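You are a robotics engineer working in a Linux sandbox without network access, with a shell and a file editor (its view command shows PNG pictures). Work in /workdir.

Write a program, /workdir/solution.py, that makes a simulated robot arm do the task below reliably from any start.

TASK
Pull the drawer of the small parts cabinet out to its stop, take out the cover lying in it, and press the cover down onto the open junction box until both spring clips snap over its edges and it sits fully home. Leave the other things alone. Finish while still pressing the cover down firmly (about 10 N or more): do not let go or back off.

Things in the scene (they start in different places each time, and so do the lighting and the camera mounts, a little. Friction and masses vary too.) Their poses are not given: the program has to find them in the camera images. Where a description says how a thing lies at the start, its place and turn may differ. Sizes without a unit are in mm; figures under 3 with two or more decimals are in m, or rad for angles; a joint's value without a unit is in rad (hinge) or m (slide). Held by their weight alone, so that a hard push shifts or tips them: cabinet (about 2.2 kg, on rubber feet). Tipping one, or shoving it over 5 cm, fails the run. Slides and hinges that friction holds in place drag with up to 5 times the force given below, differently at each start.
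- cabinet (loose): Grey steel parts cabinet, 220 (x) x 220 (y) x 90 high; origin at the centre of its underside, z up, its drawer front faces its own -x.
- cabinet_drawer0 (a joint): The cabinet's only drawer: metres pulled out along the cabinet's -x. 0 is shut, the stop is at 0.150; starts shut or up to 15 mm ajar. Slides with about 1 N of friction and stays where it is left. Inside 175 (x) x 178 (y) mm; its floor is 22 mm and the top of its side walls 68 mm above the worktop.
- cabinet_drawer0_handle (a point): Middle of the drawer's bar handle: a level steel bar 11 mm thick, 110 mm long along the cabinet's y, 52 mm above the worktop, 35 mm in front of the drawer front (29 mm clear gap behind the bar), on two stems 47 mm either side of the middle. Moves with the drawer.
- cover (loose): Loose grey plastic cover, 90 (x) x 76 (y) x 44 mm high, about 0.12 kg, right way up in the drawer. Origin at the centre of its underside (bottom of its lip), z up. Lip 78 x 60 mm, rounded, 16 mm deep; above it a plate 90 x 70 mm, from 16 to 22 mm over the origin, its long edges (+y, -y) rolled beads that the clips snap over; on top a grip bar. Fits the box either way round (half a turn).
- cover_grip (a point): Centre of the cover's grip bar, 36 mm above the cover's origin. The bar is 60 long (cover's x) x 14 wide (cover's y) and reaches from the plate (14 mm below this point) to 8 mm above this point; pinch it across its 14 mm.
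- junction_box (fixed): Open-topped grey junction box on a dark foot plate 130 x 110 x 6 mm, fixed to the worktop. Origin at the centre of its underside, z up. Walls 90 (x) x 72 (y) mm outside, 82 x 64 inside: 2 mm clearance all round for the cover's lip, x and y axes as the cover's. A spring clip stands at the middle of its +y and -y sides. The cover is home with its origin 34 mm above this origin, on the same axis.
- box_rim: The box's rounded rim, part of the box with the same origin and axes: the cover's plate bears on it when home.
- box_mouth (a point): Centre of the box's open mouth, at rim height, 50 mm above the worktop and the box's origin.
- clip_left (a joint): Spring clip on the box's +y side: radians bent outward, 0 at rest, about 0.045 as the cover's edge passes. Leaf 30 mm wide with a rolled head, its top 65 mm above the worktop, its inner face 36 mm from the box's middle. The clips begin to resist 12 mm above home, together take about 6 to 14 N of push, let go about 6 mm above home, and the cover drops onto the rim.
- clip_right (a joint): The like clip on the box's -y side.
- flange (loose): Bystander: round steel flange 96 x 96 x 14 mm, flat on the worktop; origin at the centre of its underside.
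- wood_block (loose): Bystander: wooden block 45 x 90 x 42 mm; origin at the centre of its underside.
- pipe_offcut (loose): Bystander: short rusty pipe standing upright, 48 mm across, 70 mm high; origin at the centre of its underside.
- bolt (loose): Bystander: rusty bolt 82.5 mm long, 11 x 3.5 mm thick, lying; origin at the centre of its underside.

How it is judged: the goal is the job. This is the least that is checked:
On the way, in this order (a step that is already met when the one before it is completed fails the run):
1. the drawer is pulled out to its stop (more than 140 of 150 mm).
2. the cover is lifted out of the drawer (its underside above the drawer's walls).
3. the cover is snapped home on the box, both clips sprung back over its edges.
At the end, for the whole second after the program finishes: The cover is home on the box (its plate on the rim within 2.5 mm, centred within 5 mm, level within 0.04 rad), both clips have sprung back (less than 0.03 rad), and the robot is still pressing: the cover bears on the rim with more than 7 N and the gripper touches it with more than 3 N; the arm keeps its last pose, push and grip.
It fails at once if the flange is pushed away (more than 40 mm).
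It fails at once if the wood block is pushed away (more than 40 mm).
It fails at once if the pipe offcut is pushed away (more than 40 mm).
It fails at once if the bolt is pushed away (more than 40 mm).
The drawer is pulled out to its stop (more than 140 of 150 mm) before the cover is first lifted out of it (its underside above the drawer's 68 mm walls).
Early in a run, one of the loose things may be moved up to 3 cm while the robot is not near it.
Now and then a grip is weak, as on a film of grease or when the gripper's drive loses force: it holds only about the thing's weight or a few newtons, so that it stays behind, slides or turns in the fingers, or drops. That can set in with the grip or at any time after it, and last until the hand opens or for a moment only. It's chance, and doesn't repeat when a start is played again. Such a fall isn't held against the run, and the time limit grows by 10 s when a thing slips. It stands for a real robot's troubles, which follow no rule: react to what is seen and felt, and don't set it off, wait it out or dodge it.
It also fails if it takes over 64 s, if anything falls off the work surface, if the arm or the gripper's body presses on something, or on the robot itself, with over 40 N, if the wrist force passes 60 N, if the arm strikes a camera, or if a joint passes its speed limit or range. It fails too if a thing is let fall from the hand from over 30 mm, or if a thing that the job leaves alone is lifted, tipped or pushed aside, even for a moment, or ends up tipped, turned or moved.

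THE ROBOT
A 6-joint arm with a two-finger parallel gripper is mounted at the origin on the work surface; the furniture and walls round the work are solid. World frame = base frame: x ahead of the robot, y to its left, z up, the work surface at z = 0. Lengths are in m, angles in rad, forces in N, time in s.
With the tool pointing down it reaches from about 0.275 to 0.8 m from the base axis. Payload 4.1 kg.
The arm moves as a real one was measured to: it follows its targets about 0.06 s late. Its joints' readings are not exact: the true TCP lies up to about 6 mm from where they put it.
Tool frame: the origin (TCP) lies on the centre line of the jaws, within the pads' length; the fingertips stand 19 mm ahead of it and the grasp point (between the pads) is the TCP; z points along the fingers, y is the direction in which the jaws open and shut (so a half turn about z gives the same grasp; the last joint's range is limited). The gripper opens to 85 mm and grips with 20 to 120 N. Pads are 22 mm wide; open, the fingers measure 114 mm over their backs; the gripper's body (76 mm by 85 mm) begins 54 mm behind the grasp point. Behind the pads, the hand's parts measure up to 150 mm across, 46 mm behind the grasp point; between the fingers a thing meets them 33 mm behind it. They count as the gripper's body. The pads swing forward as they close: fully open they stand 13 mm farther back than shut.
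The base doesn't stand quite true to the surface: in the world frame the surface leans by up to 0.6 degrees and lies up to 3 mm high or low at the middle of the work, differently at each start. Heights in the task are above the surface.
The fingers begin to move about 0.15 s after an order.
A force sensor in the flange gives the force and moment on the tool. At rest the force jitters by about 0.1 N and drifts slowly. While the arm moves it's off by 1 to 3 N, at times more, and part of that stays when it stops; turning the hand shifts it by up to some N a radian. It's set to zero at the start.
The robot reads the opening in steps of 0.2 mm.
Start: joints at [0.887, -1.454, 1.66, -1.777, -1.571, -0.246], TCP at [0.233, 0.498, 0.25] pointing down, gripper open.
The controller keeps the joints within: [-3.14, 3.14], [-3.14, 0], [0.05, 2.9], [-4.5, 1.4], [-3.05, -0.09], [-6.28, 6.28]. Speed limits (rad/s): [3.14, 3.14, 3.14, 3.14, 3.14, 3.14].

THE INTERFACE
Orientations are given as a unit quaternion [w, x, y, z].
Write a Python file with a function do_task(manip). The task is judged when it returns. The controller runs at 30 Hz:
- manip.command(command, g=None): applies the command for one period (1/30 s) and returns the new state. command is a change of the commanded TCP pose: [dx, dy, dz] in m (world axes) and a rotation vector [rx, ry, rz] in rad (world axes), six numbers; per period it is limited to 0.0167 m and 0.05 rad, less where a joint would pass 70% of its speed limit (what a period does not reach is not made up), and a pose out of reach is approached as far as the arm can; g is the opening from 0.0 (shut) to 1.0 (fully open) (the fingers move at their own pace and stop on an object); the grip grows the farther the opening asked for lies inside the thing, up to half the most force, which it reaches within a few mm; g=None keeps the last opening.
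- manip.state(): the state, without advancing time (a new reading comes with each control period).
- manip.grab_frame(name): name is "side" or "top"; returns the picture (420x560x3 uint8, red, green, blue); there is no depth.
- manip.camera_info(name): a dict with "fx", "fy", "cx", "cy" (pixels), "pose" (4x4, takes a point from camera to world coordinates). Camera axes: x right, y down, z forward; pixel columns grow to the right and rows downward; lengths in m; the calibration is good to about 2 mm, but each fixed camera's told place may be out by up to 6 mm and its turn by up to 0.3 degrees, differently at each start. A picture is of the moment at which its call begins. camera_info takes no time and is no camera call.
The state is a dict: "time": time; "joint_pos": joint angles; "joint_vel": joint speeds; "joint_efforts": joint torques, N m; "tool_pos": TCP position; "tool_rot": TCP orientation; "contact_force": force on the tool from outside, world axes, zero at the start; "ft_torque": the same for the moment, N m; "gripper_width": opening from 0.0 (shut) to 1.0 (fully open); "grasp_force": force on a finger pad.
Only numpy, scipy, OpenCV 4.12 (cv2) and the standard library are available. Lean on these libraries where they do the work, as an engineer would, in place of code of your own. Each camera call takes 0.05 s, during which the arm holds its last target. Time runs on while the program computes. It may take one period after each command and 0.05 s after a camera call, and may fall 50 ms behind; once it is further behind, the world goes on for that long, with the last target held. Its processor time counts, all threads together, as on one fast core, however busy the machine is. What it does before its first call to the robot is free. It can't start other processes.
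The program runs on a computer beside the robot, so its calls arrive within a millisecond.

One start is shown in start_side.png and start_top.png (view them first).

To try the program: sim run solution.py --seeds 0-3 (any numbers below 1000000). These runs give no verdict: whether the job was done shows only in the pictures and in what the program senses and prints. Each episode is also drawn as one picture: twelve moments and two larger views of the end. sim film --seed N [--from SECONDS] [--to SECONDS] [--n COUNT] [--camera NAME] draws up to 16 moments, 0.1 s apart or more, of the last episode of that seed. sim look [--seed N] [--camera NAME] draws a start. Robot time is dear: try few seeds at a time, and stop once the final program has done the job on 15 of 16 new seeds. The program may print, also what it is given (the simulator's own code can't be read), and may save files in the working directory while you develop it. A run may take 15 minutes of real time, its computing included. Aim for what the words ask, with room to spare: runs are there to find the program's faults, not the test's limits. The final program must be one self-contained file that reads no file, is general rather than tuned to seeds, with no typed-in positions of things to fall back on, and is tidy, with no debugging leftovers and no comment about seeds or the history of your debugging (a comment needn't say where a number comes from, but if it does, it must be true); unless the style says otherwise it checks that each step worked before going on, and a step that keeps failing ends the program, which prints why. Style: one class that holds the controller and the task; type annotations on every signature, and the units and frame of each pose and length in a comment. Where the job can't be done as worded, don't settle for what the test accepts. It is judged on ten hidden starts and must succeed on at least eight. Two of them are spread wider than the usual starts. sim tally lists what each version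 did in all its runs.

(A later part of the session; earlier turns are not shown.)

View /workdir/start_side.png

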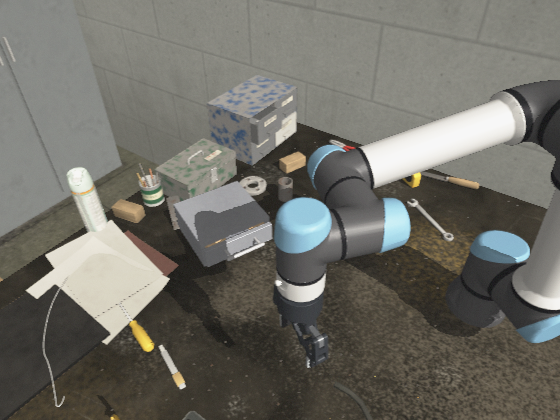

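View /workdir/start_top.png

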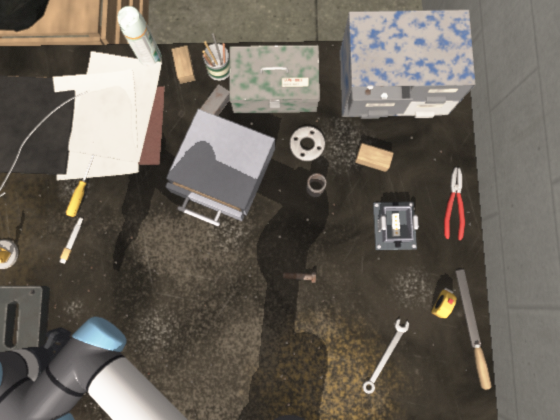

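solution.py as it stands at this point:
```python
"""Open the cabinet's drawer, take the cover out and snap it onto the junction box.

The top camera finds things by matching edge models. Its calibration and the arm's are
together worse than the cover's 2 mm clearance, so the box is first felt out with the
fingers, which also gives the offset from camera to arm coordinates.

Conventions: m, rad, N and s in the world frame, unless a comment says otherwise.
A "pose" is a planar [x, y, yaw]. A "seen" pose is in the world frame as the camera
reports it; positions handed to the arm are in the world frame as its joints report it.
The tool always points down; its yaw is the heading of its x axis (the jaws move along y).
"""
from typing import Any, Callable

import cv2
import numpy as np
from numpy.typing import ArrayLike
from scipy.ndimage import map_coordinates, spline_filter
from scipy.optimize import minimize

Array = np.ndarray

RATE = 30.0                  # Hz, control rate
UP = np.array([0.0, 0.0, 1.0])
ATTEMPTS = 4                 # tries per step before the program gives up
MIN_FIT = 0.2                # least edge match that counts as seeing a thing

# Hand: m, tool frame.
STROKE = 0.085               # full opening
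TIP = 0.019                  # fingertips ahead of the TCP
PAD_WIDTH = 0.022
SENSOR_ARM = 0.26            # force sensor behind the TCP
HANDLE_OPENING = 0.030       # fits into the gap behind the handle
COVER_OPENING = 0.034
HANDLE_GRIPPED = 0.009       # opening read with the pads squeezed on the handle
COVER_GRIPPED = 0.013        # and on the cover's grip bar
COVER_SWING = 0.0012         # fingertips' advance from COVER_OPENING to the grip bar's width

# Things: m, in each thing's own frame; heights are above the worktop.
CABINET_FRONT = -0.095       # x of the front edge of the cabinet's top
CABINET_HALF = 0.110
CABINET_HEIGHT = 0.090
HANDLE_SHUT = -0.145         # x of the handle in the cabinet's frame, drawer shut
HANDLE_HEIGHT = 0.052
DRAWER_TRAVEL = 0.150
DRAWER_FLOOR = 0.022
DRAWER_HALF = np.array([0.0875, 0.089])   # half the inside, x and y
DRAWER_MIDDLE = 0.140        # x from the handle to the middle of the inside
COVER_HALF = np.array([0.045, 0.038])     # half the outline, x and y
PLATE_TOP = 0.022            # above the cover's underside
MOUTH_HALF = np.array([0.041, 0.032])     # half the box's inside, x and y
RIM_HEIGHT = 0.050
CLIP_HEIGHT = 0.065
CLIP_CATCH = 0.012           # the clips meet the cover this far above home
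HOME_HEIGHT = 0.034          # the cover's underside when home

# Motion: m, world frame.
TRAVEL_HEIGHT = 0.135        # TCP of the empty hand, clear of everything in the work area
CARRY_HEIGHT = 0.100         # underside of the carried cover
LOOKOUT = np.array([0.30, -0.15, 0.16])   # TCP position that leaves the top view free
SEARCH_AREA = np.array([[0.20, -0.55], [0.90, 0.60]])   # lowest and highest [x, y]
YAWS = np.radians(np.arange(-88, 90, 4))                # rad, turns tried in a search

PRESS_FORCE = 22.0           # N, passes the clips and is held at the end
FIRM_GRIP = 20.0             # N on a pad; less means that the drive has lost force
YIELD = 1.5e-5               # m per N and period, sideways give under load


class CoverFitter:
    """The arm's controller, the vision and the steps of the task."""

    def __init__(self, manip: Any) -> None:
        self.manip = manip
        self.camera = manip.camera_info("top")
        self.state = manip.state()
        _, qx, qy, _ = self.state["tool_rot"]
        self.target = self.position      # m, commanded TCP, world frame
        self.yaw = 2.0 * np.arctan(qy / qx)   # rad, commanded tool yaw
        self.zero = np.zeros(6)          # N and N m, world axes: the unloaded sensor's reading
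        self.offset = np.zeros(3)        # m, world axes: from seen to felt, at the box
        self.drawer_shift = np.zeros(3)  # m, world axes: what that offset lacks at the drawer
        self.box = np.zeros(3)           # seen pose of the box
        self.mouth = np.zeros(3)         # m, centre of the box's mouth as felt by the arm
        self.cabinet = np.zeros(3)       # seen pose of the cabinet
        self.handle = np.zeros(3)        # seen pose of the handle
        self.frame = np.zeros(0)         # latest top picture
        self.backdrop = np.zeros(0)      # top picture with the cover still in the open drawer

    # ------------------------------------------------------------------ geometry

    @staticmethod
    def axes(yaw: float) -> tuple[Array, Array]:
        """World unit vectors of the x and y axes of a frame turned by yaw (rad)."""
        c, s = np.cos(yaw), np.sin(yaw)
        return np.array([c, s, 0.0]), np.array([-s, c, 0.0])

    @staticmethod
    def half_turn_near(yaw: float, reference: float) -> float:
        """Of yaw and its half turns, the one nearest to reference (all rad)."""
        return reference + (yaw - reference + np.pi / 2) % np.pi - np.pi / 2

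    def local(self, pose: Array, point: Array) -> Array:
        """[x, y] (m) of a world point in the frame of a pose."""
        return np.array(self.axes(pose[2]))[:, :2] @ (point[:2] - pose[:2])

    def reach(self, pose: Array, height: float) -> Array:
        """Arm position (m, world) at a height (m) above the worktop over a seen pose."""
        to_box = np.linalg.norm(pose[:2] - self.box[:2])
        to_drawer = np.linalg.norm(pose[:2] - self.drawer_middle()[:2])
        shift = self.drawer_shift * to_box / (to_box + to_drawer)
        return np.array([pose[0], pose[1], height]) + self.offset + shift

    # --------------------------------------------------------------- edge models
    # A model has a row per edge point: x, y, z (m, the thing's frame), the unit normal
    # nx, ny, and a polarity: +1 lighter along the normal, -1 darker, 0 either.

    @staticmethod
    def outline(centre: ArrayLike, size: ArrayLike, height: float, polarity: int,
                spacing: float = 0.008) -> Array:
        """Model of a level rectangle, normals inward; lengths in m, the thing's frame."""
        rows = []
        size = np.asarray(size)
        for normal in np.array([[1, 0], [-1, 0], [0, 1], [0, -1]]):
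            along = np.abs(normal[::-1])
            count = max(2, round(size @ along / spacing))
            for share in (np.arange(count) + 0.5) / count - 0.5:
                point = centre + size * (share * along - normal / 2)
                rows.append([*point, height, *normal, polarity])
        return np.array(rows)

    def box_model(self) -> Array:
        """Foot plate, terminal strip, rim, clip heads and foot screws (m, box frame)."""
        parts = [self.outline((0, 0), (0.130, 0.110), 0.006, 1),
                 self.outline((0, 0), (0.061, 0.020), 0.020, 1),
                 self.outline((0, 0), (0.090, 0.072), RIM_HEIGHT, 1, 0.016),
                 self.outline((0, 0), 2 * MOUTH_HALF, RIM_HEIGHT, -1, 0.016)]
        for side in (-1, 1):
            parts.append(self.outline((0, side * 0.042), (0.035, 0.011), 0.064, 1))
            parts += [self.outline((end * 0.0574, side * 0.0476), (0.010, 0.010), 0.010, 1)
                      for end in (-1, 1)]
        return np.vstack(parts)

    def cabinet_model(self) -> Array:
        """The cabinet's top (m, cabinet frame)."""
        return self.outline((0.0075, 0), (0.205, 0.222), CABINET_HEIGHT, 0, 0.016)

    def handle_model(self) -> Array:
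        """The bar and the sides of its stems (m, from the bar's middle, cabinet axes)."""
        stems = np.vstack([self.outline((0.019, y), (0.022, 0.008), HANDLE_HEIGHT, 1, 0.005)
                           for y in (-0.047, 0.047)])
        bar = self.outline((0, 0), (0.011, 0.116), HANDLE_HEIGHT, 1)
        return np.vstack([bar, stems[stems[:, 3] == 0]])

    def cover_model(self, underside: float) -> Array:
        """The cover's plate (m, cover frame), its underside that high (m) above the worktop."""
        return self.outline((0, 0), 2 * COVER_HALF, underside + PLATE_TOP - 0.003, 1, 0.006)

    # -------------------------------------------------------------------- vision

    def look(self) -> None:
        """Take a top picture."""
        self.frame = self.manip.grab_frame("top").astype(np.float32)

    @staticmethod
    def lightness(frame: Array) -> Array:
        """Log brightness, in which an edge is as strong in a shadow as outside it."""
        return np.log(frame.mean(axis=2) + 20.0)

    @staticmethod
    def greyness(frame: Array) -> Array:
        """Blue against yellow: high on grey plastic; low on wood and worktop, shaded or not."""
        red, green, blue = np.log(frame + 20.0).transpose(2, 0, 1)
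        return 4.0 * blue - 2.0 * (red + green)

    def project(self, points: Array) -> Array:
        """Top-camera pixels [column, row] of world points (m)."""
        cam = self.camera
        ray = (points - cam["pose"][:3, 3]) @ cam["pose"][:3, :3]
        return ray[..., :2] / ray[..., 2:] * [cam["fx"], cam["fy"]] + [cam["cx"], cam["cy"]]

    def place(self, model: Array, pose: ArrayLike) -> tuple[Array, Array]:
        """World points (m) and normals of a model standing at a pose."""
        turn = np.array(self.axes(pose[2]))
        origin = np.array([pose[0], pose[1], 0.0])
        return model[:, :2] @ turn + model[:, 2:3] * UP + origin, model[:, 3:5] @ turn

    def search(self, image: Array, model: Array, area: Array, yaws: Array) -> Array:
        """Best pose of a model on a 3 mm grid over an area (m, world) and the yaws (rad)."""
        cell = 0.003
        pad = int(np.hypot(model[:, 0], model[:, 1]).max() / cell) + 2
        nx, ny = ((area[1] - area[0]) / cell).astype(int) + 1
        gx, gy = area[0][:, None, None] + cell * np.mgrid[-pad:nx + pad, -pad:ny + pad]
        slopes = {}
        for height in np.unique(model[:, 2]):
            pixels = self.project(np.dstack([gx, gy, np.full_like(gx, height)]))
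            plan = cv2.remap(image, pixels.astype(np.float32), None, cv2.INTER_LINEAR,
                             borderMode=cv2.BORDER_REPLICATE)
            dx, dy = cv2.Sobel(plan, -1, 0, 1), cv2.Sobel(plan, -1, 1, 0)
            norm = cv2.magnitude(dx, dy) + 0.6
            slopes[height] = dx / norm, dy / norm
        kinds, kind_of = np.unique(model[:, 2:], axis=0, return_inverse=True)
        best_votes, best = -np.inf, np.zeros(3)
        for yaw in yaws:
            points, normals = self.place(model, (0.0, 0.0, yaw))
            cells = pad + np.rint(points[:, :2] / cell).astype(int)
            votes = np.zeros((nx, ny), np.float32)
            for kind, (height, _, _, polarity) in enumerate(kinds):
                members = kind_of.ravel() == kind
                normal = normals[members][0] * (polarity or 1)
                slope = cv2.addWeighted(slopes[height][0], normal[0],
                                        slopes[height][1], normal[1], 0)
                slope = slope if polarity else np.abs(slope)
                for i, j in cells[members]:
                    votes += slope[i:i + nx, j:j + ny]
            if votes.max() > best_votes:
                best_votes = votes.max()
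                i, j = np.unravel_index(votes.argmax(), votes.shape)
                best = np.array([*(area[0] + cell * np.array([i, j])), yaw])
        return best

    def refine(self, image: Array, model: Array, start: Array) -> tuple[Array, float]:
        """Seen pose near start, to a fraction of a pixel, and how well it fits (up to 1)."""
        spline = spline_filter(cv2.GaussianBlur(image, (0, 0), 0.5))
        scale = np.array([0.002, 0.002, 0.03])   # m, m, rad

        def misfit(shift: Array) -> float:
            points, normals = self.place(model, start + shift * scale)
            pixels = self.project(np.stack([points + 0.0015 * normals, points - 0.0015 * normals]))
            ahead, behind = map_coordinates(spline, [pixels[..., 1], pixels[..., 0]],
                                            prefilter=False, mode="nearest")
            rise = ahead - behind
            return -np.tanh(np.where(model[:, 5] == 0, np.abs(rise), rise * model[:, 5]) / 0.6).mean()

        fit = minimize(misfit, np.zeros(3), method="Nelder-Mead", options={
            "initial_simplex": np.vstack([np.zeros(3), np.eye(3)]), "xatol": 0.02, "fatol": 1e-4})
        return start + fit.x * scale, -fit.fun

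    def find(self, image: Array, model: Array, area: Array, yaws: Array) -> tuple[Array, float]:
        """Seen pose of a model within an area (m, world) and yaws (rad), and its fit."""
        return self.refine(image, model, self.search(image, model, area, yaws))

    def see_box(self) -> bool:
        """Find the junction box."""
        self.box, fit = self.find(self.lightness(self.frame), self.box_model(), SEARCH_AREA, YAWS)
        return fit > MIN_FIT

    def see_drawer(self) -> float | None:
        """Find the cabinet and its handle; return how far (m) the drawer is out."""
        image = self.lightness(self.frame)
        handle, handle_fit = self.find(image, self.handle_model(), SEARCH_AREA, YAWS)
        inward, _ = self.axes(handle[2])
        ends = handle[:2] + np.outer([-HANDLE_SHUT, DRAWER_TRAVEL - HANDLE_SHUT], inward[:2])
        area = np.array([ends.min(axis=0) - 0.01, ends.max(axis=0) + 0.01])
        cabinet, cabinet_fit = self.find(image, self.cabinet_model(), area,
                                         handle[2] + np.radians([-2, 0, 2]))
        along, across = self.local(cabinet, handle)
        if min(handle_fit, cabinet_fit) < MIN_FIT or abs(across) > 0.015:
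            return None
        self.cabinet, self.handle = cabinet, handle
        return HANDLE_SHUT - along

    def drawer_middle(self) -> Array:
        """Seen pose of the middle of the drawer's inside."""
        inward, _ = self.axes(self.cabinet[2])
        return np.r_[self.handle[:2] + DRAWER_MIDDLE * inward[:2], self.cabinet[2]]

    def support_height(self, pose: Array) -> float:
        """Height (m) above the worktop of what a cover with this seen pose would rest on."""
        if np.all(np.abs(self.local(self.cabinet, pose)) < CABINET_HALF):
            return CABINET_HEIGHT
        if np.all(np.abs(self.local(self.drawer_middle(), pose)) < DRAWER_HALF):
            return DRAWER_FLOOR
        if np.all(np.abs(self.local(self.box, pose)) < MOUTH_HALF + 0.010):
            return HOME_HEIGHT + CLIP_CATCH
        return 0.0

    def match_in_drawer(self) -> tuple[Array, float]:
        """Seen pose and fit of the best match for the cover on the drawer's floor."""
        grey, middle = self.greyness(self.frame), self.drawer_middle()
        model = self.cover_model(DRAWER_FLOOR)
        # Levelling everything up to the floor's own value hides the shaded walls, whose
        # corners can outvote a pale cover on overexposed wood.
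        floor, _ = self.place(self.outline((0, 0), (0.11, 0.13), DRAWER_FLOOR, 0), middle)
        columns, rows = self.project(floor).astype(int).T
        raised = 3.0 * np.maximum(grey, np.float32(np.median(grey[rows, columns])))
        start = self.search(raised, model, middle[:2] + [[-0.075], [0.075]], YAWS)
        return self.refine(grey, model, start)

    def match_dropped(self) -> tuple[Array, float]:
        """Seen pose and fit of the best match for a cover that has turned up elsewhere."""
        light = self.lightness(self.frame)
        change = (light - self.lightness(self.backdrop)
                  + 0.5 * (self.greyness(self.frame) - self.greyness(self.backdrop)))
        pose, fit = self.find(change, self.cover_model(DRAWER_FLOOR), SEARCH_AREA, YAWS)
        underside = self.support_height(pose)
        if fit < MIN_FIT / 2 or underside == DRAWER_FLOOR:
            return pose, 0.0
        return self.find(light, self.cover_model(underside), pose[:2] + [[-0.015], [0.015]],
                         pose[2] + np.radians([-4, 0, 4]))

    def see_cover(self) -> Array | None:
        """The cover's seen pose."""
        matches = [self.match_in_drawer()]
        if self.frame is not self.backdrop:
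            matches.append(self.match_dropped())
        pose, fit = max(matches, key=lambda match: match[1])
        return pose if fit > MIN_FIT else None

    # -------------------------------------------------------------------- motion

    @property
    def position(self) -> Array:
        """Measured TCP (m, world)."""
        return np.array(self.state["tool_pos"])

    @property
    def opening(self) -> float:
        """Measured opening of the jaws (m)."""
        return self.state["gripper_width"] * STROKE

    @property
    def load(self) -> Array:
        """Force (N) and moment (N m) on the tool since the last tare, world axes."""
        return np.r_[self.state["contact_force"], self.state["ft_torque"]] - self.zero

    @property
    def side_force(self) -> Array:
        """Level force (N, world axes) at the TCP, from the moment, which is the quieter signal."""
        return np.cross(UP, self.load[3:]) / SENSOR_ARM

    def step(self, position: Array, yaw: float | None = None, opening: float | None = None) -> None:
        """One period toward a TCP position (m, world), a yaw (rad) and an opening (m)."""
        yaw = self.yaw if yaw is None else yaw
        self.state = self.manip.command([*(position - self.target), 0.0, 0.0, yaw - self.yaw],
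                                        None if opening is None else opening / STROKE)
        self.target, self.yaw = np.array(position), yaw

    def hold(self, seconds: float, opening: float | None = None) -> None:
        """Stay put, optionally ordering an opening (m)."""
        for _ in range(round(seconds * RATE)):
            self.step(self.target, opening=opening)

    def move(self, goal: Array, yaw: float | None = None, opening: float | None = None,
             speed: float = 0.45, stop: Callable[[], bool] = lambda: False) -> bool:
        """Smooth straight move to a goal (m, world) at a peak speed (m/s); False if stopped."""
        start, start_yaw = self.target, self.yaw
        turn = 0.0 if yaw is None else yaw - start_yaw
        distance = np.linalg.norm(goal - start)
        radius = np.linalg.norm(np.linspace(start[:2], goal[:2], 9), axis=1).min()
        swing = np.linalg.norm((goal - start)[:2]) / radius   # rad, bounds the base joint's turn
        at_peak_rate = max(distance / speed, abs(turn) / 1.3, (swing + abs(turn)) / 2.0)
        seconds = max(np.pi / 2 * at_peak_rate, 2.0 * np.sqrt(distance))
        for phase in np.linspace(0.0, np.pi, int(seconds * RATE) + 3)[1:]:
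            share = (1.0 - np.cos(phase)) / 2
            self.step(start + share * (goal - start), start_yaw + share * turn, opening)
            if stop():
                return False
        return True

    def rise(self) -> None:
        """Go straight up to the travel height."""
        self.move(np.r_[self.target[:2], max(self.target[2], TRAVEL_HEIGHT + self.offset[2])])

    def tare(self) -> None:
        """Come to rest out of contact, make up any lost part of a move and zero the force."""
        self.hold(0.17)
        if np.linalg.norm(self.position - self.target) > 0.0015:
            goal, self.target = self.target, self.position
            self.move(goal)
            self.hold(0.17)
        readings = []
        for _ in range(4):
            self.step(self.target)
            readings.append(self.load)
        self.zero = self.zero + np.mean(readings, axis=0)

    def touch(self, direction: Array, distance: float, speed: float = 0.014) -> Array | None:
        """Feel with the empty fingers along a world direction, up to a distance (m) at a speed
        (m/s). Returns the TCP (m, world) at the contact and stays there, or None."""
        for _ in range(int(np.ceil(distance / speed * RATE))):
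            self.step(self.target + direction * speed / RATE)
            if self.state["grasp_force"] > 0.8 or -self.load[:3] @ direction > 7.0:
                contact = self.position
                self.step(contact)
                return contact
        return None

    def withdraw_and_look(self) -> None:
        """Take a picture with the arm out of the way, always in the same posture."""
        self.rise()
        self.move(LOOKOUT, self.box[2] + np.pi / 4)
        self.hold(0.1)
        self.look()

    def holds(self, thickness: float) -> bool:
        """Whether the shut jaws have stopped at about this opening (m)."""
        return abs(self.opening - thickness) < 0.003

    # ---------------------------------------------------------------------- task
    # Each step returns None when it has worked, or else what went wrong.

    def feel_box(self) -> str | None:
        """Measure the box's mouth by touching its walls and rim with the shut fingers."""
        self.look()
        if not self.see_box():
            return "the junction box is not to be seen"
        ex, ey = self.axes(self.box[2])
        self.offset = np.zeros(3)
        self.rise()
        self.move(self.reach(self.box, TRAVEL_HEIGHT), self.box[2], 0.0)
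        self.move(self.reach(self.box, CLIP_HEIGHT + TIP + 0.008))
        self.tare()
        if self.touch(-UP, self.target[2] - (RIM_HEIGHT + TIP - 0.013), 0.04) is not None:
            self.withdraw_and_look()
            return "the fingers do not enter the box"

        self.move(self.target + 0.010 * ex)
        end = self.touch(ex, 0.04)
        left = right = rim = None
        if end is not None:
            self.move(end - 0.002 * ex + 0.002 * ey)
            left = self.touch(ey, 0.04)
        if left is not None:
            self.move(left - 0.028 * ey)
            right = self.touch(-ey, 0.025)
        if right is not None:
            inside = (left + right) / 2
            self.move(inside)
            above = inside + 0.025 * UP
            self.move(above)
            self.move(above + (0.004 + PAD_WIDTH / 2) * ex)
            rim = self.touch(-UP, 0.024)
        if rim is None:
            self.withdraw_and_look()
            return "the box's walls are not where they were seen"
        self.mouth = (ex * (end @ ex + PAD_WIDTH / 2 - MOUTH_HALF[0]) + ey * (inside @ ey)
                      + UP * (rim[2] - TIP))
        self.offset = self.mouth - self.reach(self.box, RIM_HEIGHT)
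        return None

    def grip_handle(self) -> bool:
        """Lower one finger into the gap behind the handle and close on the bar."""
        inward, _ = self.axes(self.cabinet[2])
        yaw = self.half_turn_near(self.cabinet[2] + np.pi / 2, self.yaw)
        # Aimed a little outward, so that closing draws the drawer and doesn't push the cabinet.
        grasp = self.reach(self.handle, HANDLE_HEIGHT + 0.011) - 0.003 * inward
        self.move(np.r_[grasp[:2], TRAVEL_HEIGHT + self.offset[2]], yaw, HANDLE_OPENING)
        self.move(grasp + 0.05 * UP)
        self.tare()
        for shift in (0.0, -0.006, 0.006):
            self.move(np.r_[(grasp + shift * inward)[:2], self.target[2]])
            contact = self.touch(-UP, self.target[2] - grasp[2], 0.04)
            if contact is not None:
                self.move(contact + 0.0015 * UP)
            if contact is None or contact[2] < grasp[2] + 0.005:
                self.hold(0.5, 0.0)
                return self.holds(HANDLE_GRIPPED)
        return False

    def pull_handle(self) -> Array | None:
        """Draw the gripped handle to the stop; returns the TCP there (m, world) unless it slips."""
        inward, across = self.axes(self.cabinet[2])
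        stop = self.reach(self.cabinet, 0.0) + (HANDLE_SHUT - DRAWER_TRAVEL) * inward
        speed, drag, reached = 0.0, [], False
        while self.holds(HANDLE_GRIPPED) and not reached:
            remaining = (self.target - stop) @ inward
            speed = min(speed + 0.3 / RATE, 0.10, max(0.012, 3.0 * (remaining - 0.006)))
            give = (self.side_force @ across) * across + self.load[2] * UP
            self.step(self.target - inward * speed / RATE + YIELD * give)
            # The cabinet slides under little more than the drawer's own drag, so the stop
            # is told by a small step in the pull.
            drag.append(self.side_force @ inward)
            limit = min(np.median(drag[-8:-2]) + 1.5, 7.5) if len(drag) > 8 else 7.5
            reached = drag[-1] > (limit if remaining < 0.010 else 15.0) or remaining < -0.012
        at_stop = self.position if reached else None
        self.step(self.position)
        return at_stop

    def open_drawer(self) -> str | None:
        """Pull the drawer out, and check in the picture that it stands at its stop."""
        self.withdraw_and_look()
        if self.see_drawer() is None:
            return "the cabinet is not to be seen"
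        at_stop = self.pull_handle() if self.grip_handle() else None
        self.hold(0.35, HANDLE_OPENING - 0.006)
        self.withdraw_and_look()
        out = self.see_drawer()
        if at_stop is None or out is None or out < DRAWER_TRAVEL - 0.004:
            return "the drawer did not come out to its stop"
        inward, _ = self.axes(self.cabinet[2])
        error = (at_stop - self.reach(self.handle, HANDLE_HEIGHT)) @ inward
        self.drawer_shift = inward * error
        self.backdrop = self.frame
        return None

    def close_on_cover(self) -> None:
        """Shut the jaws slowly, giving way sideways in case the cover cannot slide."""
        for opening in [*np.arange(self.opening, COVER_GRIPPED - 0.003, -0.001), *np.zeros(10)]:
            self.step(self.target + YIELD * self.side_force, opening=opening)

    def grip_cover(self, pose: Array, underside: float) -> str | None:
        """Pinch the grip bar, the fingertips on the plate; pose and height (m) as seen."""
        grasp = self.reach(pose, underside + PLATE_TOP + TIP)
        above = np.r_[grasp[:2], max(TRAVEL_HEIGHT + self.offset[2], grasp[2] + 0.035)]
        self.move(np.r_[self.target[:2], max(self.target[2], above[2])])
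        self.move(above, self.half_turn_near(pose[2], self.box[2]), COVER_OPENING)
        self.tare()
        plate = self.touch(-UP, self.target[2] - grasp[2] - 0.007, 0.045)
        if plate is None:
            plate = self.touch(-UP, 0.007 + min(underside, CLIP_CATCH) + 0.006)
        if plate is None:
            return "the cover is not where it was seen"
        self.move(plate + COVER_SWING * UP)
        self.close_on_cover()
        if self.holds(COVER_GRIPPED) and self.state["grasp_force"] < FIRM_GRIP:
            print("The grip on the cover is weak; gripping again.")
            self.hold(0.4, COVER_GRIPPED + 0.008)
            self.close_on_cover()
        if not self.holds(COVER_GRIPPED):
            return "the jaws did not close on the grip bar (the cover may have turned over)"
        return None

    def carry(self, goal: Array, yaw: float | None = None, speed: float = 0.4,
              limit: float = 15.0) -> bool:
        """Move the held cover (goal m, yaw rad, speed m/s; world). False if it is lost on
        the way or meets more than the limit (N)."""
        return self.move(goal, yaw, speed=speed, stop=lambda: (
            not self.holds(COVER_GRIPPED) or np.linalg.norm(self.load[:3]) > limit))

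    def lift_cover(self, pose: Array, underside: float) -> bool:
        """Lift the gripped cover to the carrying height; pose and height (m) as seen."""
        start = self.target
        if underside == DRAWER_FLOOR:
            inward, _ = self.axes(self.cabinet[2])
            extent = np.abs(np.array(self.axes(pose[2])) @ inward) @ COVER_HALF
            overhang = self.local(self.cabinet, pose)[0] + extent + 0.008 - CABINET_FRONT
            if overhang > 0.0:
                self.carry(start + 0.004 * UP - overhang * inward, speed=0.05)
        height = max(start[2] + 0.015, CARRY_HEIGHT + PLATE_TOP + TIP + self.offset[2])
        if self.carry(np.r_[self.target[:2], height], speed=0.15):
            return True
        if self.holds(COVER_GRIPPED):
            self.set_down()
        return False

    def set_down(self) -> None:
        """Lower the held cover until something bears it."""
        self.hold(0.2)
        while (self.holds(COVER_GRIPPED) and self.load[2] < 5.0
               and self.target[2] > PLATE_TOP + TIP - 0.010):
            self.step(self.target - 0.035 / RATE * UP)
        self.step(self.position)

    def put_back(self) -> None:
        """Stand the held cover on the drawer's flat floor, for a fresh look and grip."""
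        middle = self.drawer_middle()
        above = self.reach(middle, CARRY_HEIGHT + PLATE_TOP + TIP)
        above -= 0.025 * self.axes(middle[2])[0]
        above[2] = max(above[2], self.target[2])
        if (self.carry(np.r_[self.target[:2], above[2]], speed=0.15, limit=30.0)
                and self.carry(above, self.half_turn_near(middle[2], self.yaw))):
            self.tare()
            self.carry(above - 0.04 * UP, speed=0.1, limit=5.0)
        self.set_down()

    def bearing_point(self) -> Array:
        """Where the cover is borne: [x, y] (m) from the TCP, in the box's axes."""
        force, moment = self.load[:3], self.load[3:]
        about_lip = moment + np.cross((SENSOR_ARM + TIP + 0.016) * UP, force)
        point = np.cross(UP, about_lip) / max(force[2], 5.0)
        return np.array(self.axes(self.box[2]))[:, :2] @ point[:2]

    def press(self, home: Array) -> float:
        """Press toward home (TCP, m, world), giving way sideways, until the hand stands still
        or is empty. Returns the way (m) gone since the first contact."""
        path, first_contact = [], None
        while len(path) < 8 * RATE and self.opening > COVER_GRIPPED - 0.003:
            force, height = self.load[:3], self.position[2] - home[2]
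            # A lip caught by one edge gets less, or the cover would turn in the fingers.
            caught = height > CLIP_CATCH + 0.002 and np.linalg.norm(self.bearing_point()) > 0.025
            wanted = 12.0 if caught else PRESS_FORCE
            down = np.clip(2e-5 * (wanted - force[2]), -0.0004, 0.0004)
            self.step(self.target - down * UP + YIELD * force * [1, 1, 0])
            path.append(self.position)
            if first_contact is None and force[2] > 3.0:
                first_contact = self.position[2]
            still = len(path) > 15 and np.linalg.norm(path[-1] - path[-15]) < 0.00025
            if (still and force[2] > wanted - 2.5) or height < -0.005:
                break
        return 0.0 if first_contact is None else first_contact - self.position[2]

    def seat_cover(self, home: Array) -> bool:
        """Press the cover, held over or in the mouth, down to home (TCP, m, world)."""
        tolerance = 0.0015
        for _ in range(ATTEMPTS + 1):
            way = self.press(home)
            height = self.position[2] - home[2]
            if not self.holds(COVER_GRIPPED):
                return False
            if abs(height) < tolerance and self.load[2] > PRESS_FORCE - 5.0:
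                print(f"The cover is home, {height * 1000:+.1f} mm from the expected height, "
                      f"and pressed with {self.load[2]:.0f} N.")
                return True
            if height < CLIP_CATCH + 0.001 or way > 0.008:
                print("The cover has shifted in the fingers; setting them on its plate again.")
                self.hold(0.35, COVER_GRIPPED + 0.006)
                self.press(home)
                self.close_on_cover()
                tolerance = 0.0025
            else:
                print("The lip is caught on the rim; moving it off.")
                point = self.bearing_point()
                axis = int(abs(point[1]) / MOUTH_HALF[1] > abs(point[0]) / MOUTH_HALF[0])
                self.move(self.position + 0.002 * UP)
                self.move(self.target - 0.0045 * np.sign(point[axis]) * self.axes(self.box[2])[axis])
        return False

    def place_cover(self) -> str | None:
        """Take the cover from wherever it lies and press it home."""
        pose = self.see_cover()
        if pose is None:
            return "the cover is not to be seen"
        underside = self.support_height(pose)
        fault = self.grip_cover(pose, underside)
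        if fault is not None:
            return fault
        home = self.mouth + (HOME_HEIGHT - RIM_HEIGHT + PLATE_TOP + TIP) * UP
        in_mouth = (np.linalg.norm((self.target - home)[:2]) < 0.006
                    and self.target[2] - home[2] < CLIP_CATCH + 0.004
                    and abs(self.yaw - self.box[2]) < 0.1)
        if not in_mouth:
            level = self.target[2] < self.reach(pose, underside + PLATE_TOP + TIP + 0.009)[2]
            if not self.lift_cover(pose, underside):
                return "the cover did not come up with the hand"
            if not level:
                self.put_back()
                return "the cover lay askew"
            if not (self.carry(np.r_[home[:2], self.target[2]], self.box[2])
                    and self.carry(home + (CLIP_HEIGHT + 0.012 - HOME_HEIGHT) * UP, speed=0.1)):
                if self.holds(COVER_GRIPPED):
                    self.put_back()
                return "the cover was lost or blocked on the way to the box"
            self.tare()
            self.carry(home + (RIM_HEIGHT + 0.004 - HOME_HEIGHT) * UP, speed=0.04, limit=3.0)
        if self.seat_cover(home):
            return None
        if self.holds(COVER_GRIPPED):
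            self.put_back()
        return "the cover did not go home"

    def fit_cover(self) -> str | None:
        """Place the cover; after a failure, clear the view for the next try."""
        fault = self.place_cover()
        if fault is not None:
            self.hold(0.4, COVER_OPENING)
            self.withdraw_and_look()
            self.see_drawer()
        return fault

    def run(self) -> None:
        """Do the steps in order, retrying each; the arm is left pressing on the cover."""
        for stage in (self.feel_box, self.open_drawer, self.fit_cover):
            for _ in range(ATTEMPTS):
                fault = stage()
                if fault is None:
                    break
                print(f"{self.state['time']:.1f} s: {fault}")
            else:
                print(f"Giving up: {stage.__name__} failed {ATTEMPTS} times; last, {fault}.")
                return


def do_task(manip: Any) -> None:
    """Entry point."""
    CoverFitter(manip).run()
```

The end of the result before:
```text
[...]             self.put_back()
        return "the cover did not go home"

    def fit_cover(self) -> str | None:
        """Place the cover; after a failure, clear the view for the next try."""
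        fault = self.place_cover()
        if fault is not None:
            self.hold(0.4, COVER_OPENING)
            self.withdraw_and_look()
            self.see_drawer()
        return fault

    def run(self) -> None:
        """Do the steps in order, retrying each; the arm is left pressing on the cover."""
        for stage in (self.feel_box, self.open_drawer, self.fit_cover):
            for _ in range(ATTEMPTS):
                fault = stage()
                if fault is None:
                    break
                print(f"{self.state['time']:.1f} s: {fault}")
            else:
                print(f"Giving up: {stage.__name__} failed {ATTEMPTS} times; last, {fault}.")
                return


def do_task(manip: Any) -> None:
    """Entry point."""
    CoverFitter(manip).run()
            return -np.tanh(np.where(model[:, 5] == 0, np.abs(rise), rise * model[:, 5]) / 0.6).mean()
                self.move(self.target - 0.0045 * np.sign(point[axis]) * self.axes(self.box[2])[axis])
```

```bash
cd /workdir; python3 - <<'E'
s=open('src.py').read()
def rep(a,b):
    global s
    assert s.count(a)==1,a
    s=s.replace(a,b)
rep('COVER_OPENING = 0.034','COVER_OPENING = 0.042')
rep('COVER_SWING = 0.0012','COVER_SWING = 0.0021')
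rep('''        self.drawer_shift = inward * error
''','''        if abs(error) < 0.015:   # more than that means the cabinet has been moved since
            self.drawer_shift = inward * error
''')
rep('''            return -np.tanh(np.where(model[:, 5] == 0, np.abs(rise), rise * model[:, 5]) / 0.6).mean()
''','''            rise = np.where(model[:, 5] == 0, np.abs(rise), rise * model[:, 5])
            return -np.tanh(rise / 0.6).mean()
''')
rep('''                self.move(self.position + 0.002 * UP)
                self.move(self.target - 0.0045 * np.sign(point[axis]) * self.axes(self.box[2])[axis])
''','''                away = -np.sign(point[axis]) * self.axes(self.box[2])[axis]
                self.move(self.position + 0.002 * UP)
                self.move(self.target + 0.0045 * away)
''')
rep('''    # Each step returns None when it has worked, or else what went wrong.''','''    # A step typed "str | None" returns None when it has worked, or else what went wrong.''')
open('src.py','w').write(s)
E
grep -v '#DBG' src.py > solution.py
cat > x3.py <<'E'
CABINET_FRONT=-0.122
_seat=CoverFitter.seat_cover
def seat_cover(self,home):
    if not hasattr(self,'_s'): self._s=1; return False
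    return _seat(self,home)
CoverFitter.seat_cover=seat_cover
E
cat src.py x3.py rec.py > dev.py; sim run dev.py --seeds 23-23
```

```text
seed 23: ran (55.75 s, 0.55 s of it while the program computed)
  peaks (forces smoothed over 0.04 s; joint_speed as a share of its limit): {'wrist_N': 19.13, 'joint_speed': 0.57}
  printed:
    box [ 0.5714 -0.2092 -0.3547] fit 0.47
    t 11.2 offset [1.3 7.8 5.2] span 0.0371
    cab [ 0.6807  0.1836 -0.2012] fit 0.55 0.61 out 0.0110 across 0.0011
    t 20.8 pulled True rem -0.0057 drag [2.1 2.1 2.1 2.1 2.1 2.2 2.2 2.2 2.2 2.2 2.2 7.7]
    cab [ 0.681   0.1835 -0.2016] fit 0.53 0.66 out 0.1516 across 0.0009
    handle offset err -0.0043
    cover [(array([ 0.518 ,  0.2051, -0.1248]), np.float64(0.67))] 0.022
    t 28.0 plate [ 0.     -0.     -0.0044]
    cab [ 0.681   0.1836 -0.201 ] fit 0.53 0.66 out 0.1506 across 0.0010
    41.6 s: the cover did not go home
    cover [(array([ 0.5036,  0.2239, -0.214 ]), np.float64(0.72)), (array([ 0.5039,  0.224 , -0.2103]), 0.0)] 0.022
    t 46.0 plate [ 0.     -0.     -0.0045]
    t 54.5 end [-0.  -0.4  0. ] [-1.9  1.2 20.4  0.3  0.7 -0. ] way 0.0123 cop [-0.006 -0.002]
    The cover is home, +0.0 mm from the expected height, and pressed with 20 N.
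    saved 07084636
seed 23 drawn, picture: /workdir/pics/film_37_23.png
1 run
```

```bash
cd /workdir; grep -c DBG solution.py; sim run solution.py --seeds 1000-1007
```

```text
0
seed 1000: ran (38.18 s, 0.23 s of it while the program computed)
  peaks (forces smoothed over 0.04 s; joint_speed as a share of its limit): {'wrist_N': 19.4, 'joint_speed': 0.6}
  printed:
    The cover is home, -0.2 mm from the expected height, and pressed with 20 N.
seed 1001: ran (36.46 s, 0.21 s of it while the program computed)
  peaks (forces smoothed over 0.04 s; joint_speed as a share of its limit): {'wrist_N': 19.02, 'joint_speed': 0.6}
  printed:
    The cover is home, +0.6 mm from the expected height, and pressed with 21 N.
seed 1002: ran (37.39 s, 0.21 s of it while the program computed)
  peaks (forces smoothed over 0.04 s; joint_speed as a share of its limit): {'wrist_N': 20.16, 'joint_speed': 0.57}
  printed:
    The cover is home, +0.5 mm from the expected height, and pressed with 21 N.
seed 1003: ran (36.82 s, 0.2 s of it while the program computed)
  peaks (forces smoothed over 0.04 s; joint_speed as a share of its limit): {'wrist_N': 19.6, 'joint_speed': 0.54}
  printed:
    The cover is home, +0.5 mm from the expected height, and pressed with 21 N.
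seed 1004: ran (47.0 s, 0.3 s of it while the program computed)
  peaks (forces smoothed over 0.04 s; joint_speed as a share of its limit): {'wrist_N': 18.93, 'joint_speed': 0.58}
  printed:
    33.1 s: the cover did not come up with the hand
    The cover is home, +0.3 mm from the expected height, and pressed with 20 N.
seed 1005: ran (38.16 s, 0.21 s of it while the program computed)
  peaks (forces smoothed over 0.04 s; joint_speed as a share of its limit): {'wrist_N': 19.79, 'joint_speed': 0.6}
  printed:
    The cover is home, +0.3 mm from the expected height, and pressed with 20 N.
seed 1006: ran (37.37 s, 0.22 s of it while the program computed)
  peaks (forces smoothed over 0.04 s; joint_speed as a share of its limit): {'wrist_N': 19.45, 'joint_speed': 0.55}
  printed:
    The cover is home, +0.4 mm from the expected height, and pressed with 21 N.
seed 1007: ran (36.97 s, 0.22 s of it while the program computed)
  peaks (forces smoothed over 0.04 s; joint_speed as a share of its limit): {'wrist_N': 19.83, 'joint_speed': 0.58}
  printed:
    The cover is home, +0.3 mm from the expected height, and pressed with 21 N.
seed 1000 drawn, picture: /workdir/pics/film_45_1000.png
seed 1001 drawn, picture: /workdir/pics/film_45_1001.png
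seed 1002 drawn, picture: /workdir/pics/film_45_1002.png
seed 1003 drawn, picture: /workdir/pics/film_45_1003.png
seed 1004 drawn, picture: /workdir/pics/film_45_1004.png
seed 1005 drawn, picture: /workdir/pics/film_45_1005.png
seed 1006 drawn, picture: /workdir/pics/film_45_1006.png
seed 1007 drawn, picture: /workdir/pics/film_45_1007.png
8 run
```

```bash
cd /workdir; sim run solution.py --seeds 1008-1015 | tee last.txt; python3 - <<'E'
import cv2,glob,numpy as np
for name,rng in(('m.png',range(1000,1008)),('m2.png',range(1008,1016))):
    o=[]
    for s in rng:
        im=cv2.imread(glob.glob(f'pics/film_*_{s}.png')[0]);st=cv2.resize(im[:225,:300],(600,450))
        c=lambda a:a[70:300,170:470]
        t=np.hstack([cv2.resize(c(st),None,fx=1.45,fy=1.45,interpolation=cv2.INTER_CUBIC),cv2.resize(c(im[675:,600:]),None,fx=1.45,fy=1.45,interpolation=cv2.INTER_CUBIC)])
        t=cv2.convertScaleAbs(t,alpha=1.5);cv2.putText(t,str(s),(5,20),0,.7,(0,255,255),2);o.append(t)
    cv2.imwrite(name,np.vstack([np.hstack(o[i:i+2]) for i in range(0,8,2)]))
E
```

View /workdir/m.png

View /workdir/m2.png

```text
seed 1008: ran (36.24 s, 0.23 s of it while the program computed)
  peaks (forces smoothed over 0.04 s; joint_speed as a share of its limit): {'wrist_N': 19.22, 'joint_speed': 0.54}
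  printed:
    The cover is home, -0.0 mm from the expected height, and pressed with 20 N.
seed 1009: ran (37.73 s, 0.22 s of it while the program computed)
  peaks (forces smoothed over 0.04 s; joint_speed as a share of its limit): {'wrist_N': 19.55, 'joint_speed': 0.6}
  printed:
    The cover is home, +0.0 mm from the expected height, and pressed with 20 N.
seed 1010: ran (36.13 s, 0.21 s of it while the program computed)
  peaks (forces smoothed over 0.04 s; joint_speed as a share of its limit): {'wrist_N': 20.07, 'joint_speed': 0.55}
  printed:
    The cover is home, +0.4 mm from the expected height, and pressed with 21 N.
seed 1011: ran (38.55 s, 0.23 s of it while the program computed)
  peaks (forces smoothed over 0.04 s; joint_speed as a share of its limit): {'wrist_N': 19.42, 'joint_speed': 0.43}
  printed:
    The cover is home, +0.2 mm from the expected height, and pressed with 20 N.
seed 1012: ran (36.24 s, 0.19 s of it while the program computed)
  peaks (forces smoothed over 0.04 s; joint_speed as a share of its limit): {'wrist_N': 19.83, 'joint_speed': 0.5}
  printed:
    The cover is home, +0.5 mm from the expected height, and pressed with 21 N.
seed 1013: ran (36.83 s, 0.21 s of it while the program computed)
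  peaks (forces smoothed over 0.04 s; joint_speed as a share of its limit): {'wrist_N': 20.0, 'joint_speed': 0.57}
  printed:
    The cover is home, +0.7 mm from the expected height, and pressed with 21 N.
seed 1014: ran (36.14 s, 0.19 s of it while the program computed)
  peaks (forces smoothed over 0.04 s; joint_speed as a share of its limit): {'wrist_N': 19.36, 'joint_speed': 0.51}
  printed:
    The cover is home, +0.1 mm from the expected height, and pressed with 20 N.
seed 1015: ran (37.19 s, 0.21 s of it while the program computed)
  peaks (forces smoothed over 0.04 s; joint_speed as a share of its limit): {'wrist_N': 19.26, 'joint_speed': 0.59}
  printed:
    The cover is home, +0.1 mm from the expected height, and pressed with 21 N.
seed 1008 drawn, picture: /workdir/pics/film_53_1008.png
seed 1009 drawn, picture: /workdir/pics/film_53_1009.png
seed 1010 drawn, picture: /workdir/pics/film_53_1010.png
seed 1011 drawn, picture: /workdir/pics/film_53_1011.png
seed 1012 drawn, picture: /workdir/pics/film_53_1012.png
seed 1013 drawn, picture: /workdir/pics/film_53_1013.png
seed 1014 drawn, picture: /workdir/pics/film_53_1014.png
seed 1015 drawn, picture: /workdir/pics/film_53_1015.png
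8 run
```

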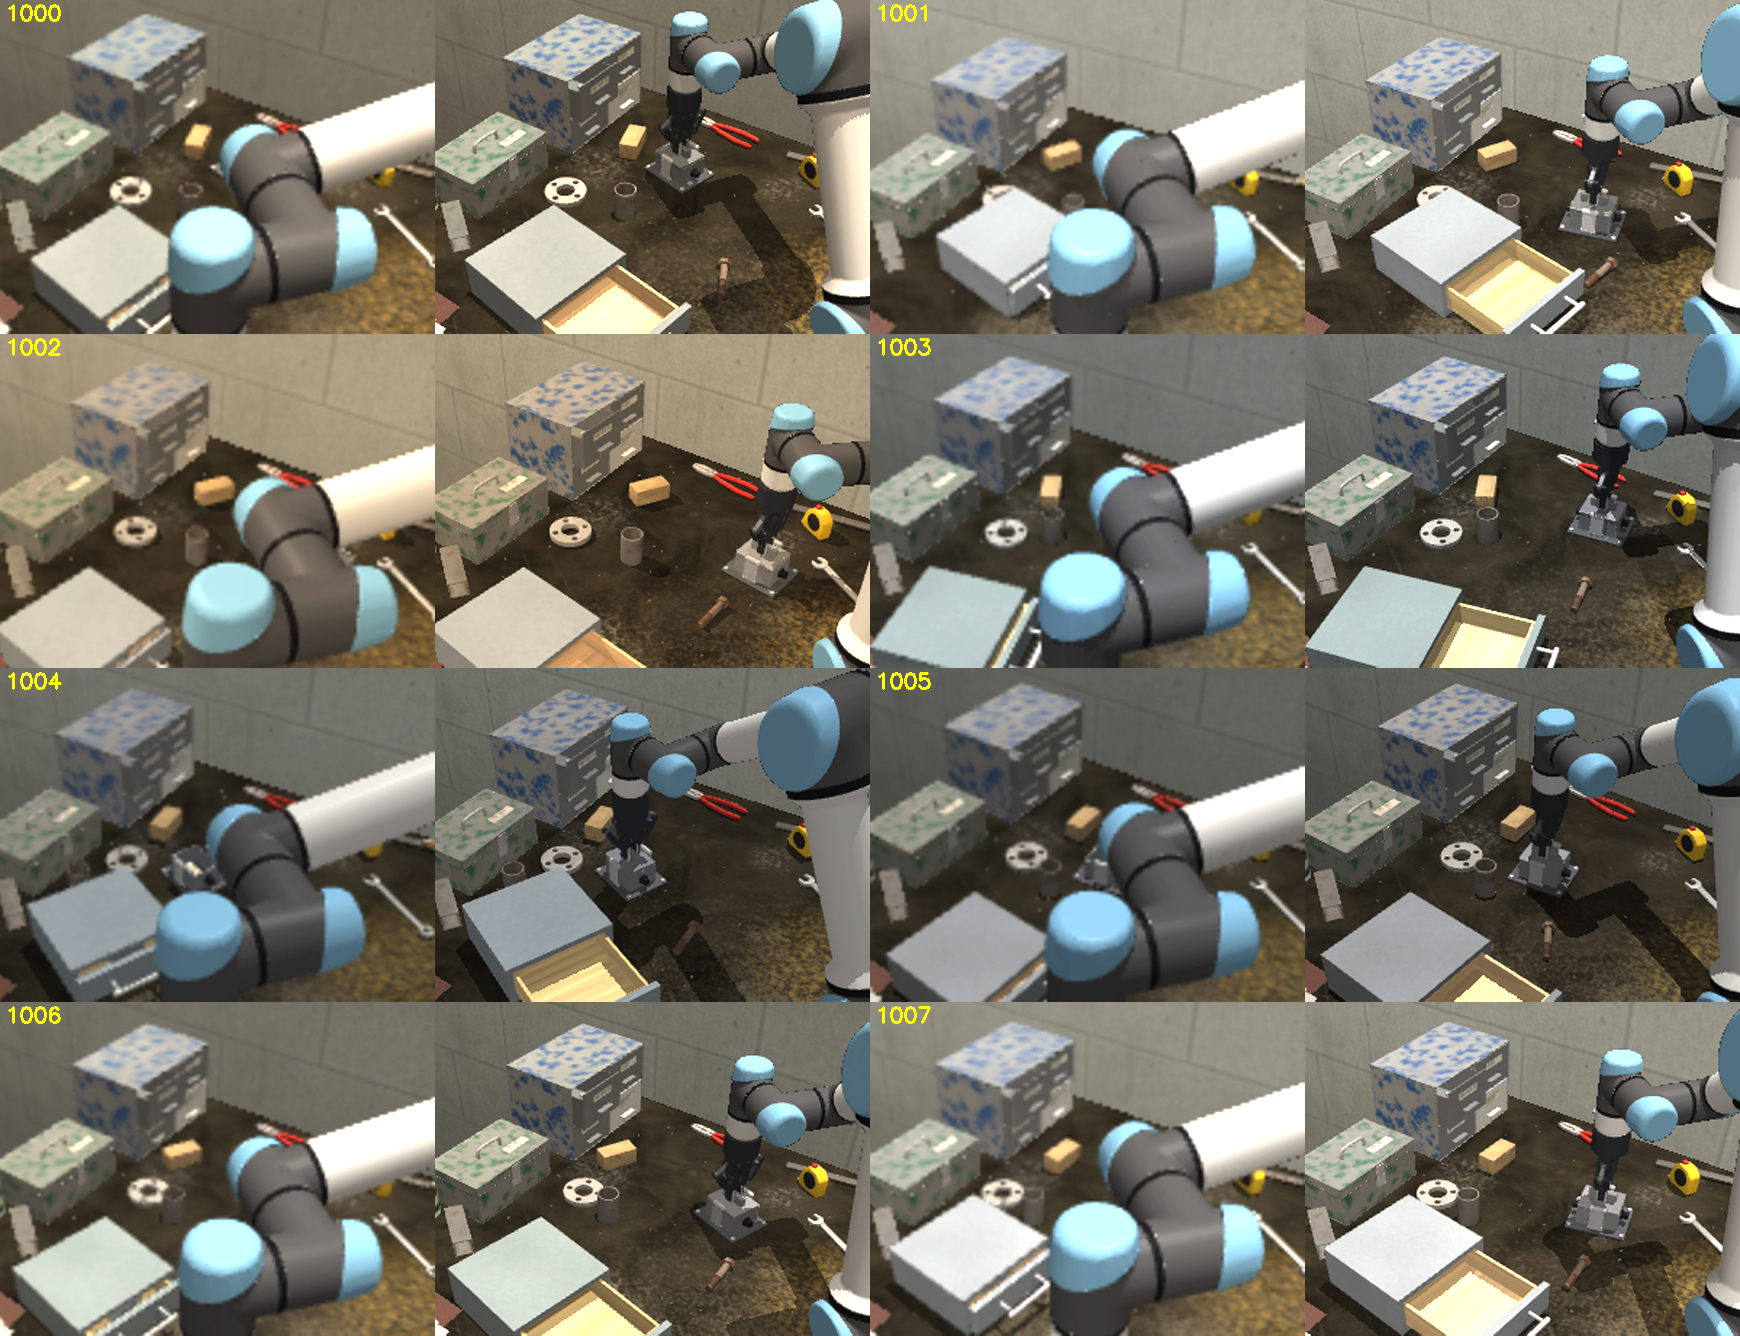

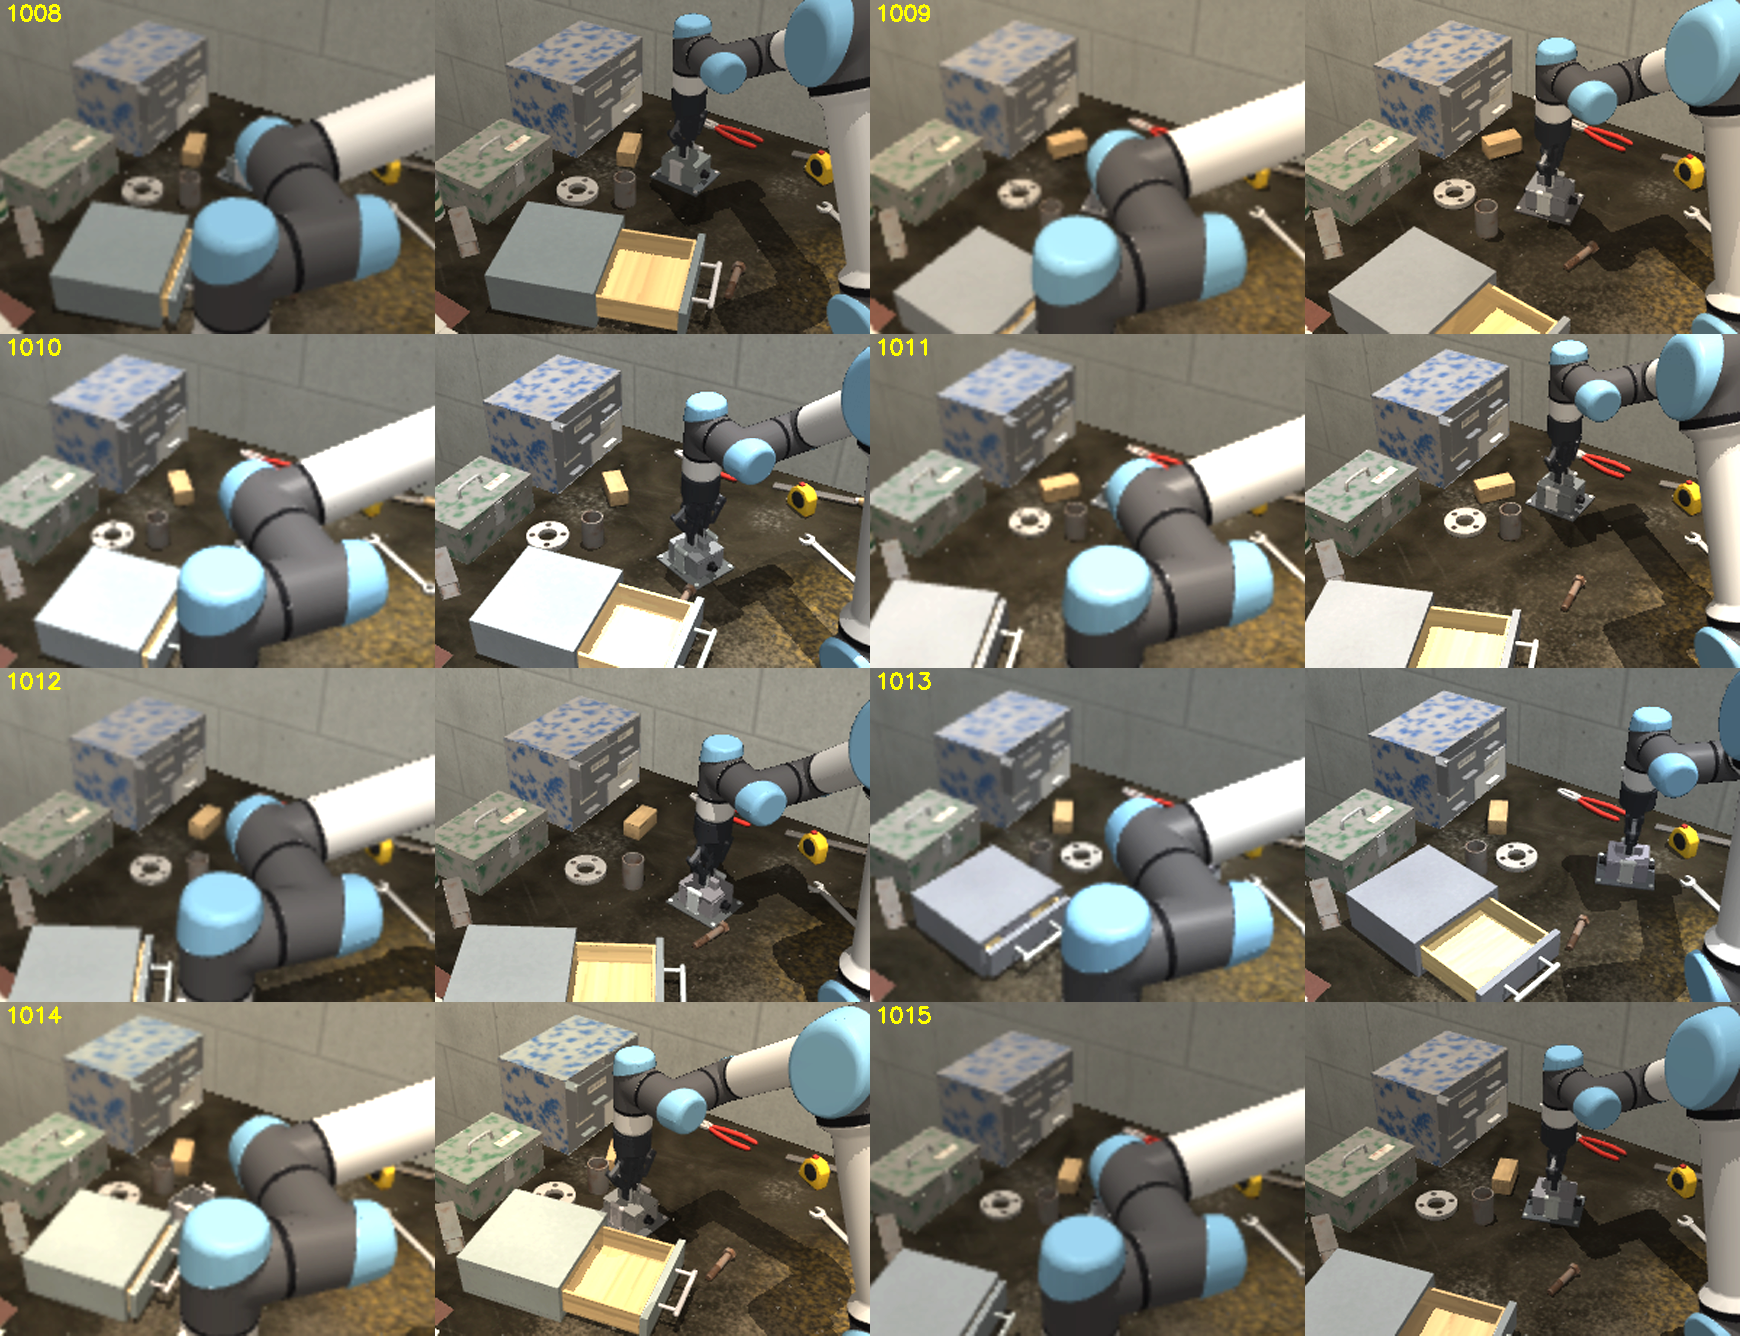

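```bash
cd /workdir; sim tally; grep -n -i -E "seed|dbg|open\(|pickle" solution.py; python3 -m py_compile solution.py && wc -l solution.py; mkdir -p dev && mv dev.py e1.py off.py pl.py probe.py rec.py src.py t?.py v.py vis.py x?.py m*.png p*.png last.txt data runs ctr dev/; ls
```

```text
version 1, probe.py: 12 runs, on seeds 0-11; peak wrist force 0 N, highest fall 0 mm, largest shift of a thing to be left alone 0 mm
version 2, dev.py: 1 runs, on seeds 0; peak wrist force 15 N, highest fall 0 mm, largest shift of a thing to be left alone 0 mm
version 3, dev.py: 3 runs, on seeds 1-3; peak wrist force 20 N, highest fall 0 mm, largest shift of a thing to be left alone 0 mm
version 4, dev.py: 2 runs, on seeds 4-5; peak wrist force 16 N, highest fall 0 mm, largest shift of a thing to be left alone 0 mm
version 5, dev.py: 8 runs, on seeds 5-12; peak wrist force 22 N, highest fall 0 mm, largest shift of a thing to be left alone 0 mm
version 6, dev.py: 4 runs, on seeds 13-16; peak wrist force 38 N, highest fall 74 mm, largest shift of a thing to be left alone 0 mm
version 7, dev.py: 6 runs, on seeds 17-22; peak wrist force 25 N, highest fall 39 mm, largest shift of a thing to be left alone 0 mm
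version 8, dev.py: 1 runs, on seeds 23; peak wrist force 19 N, highest fall 0 mm, largest shift of a thing to be left alone 0 mm
version 9, solution.py as it stands: 16 runs, on seeds 1000-1015; peak wrist force 20 N, highest fall 8 mm, largest shift of a thing to be left alone 0 mm
677 solution.py
__pycache__
dev
pics
solution.py
start_side.png
start_top.png
```

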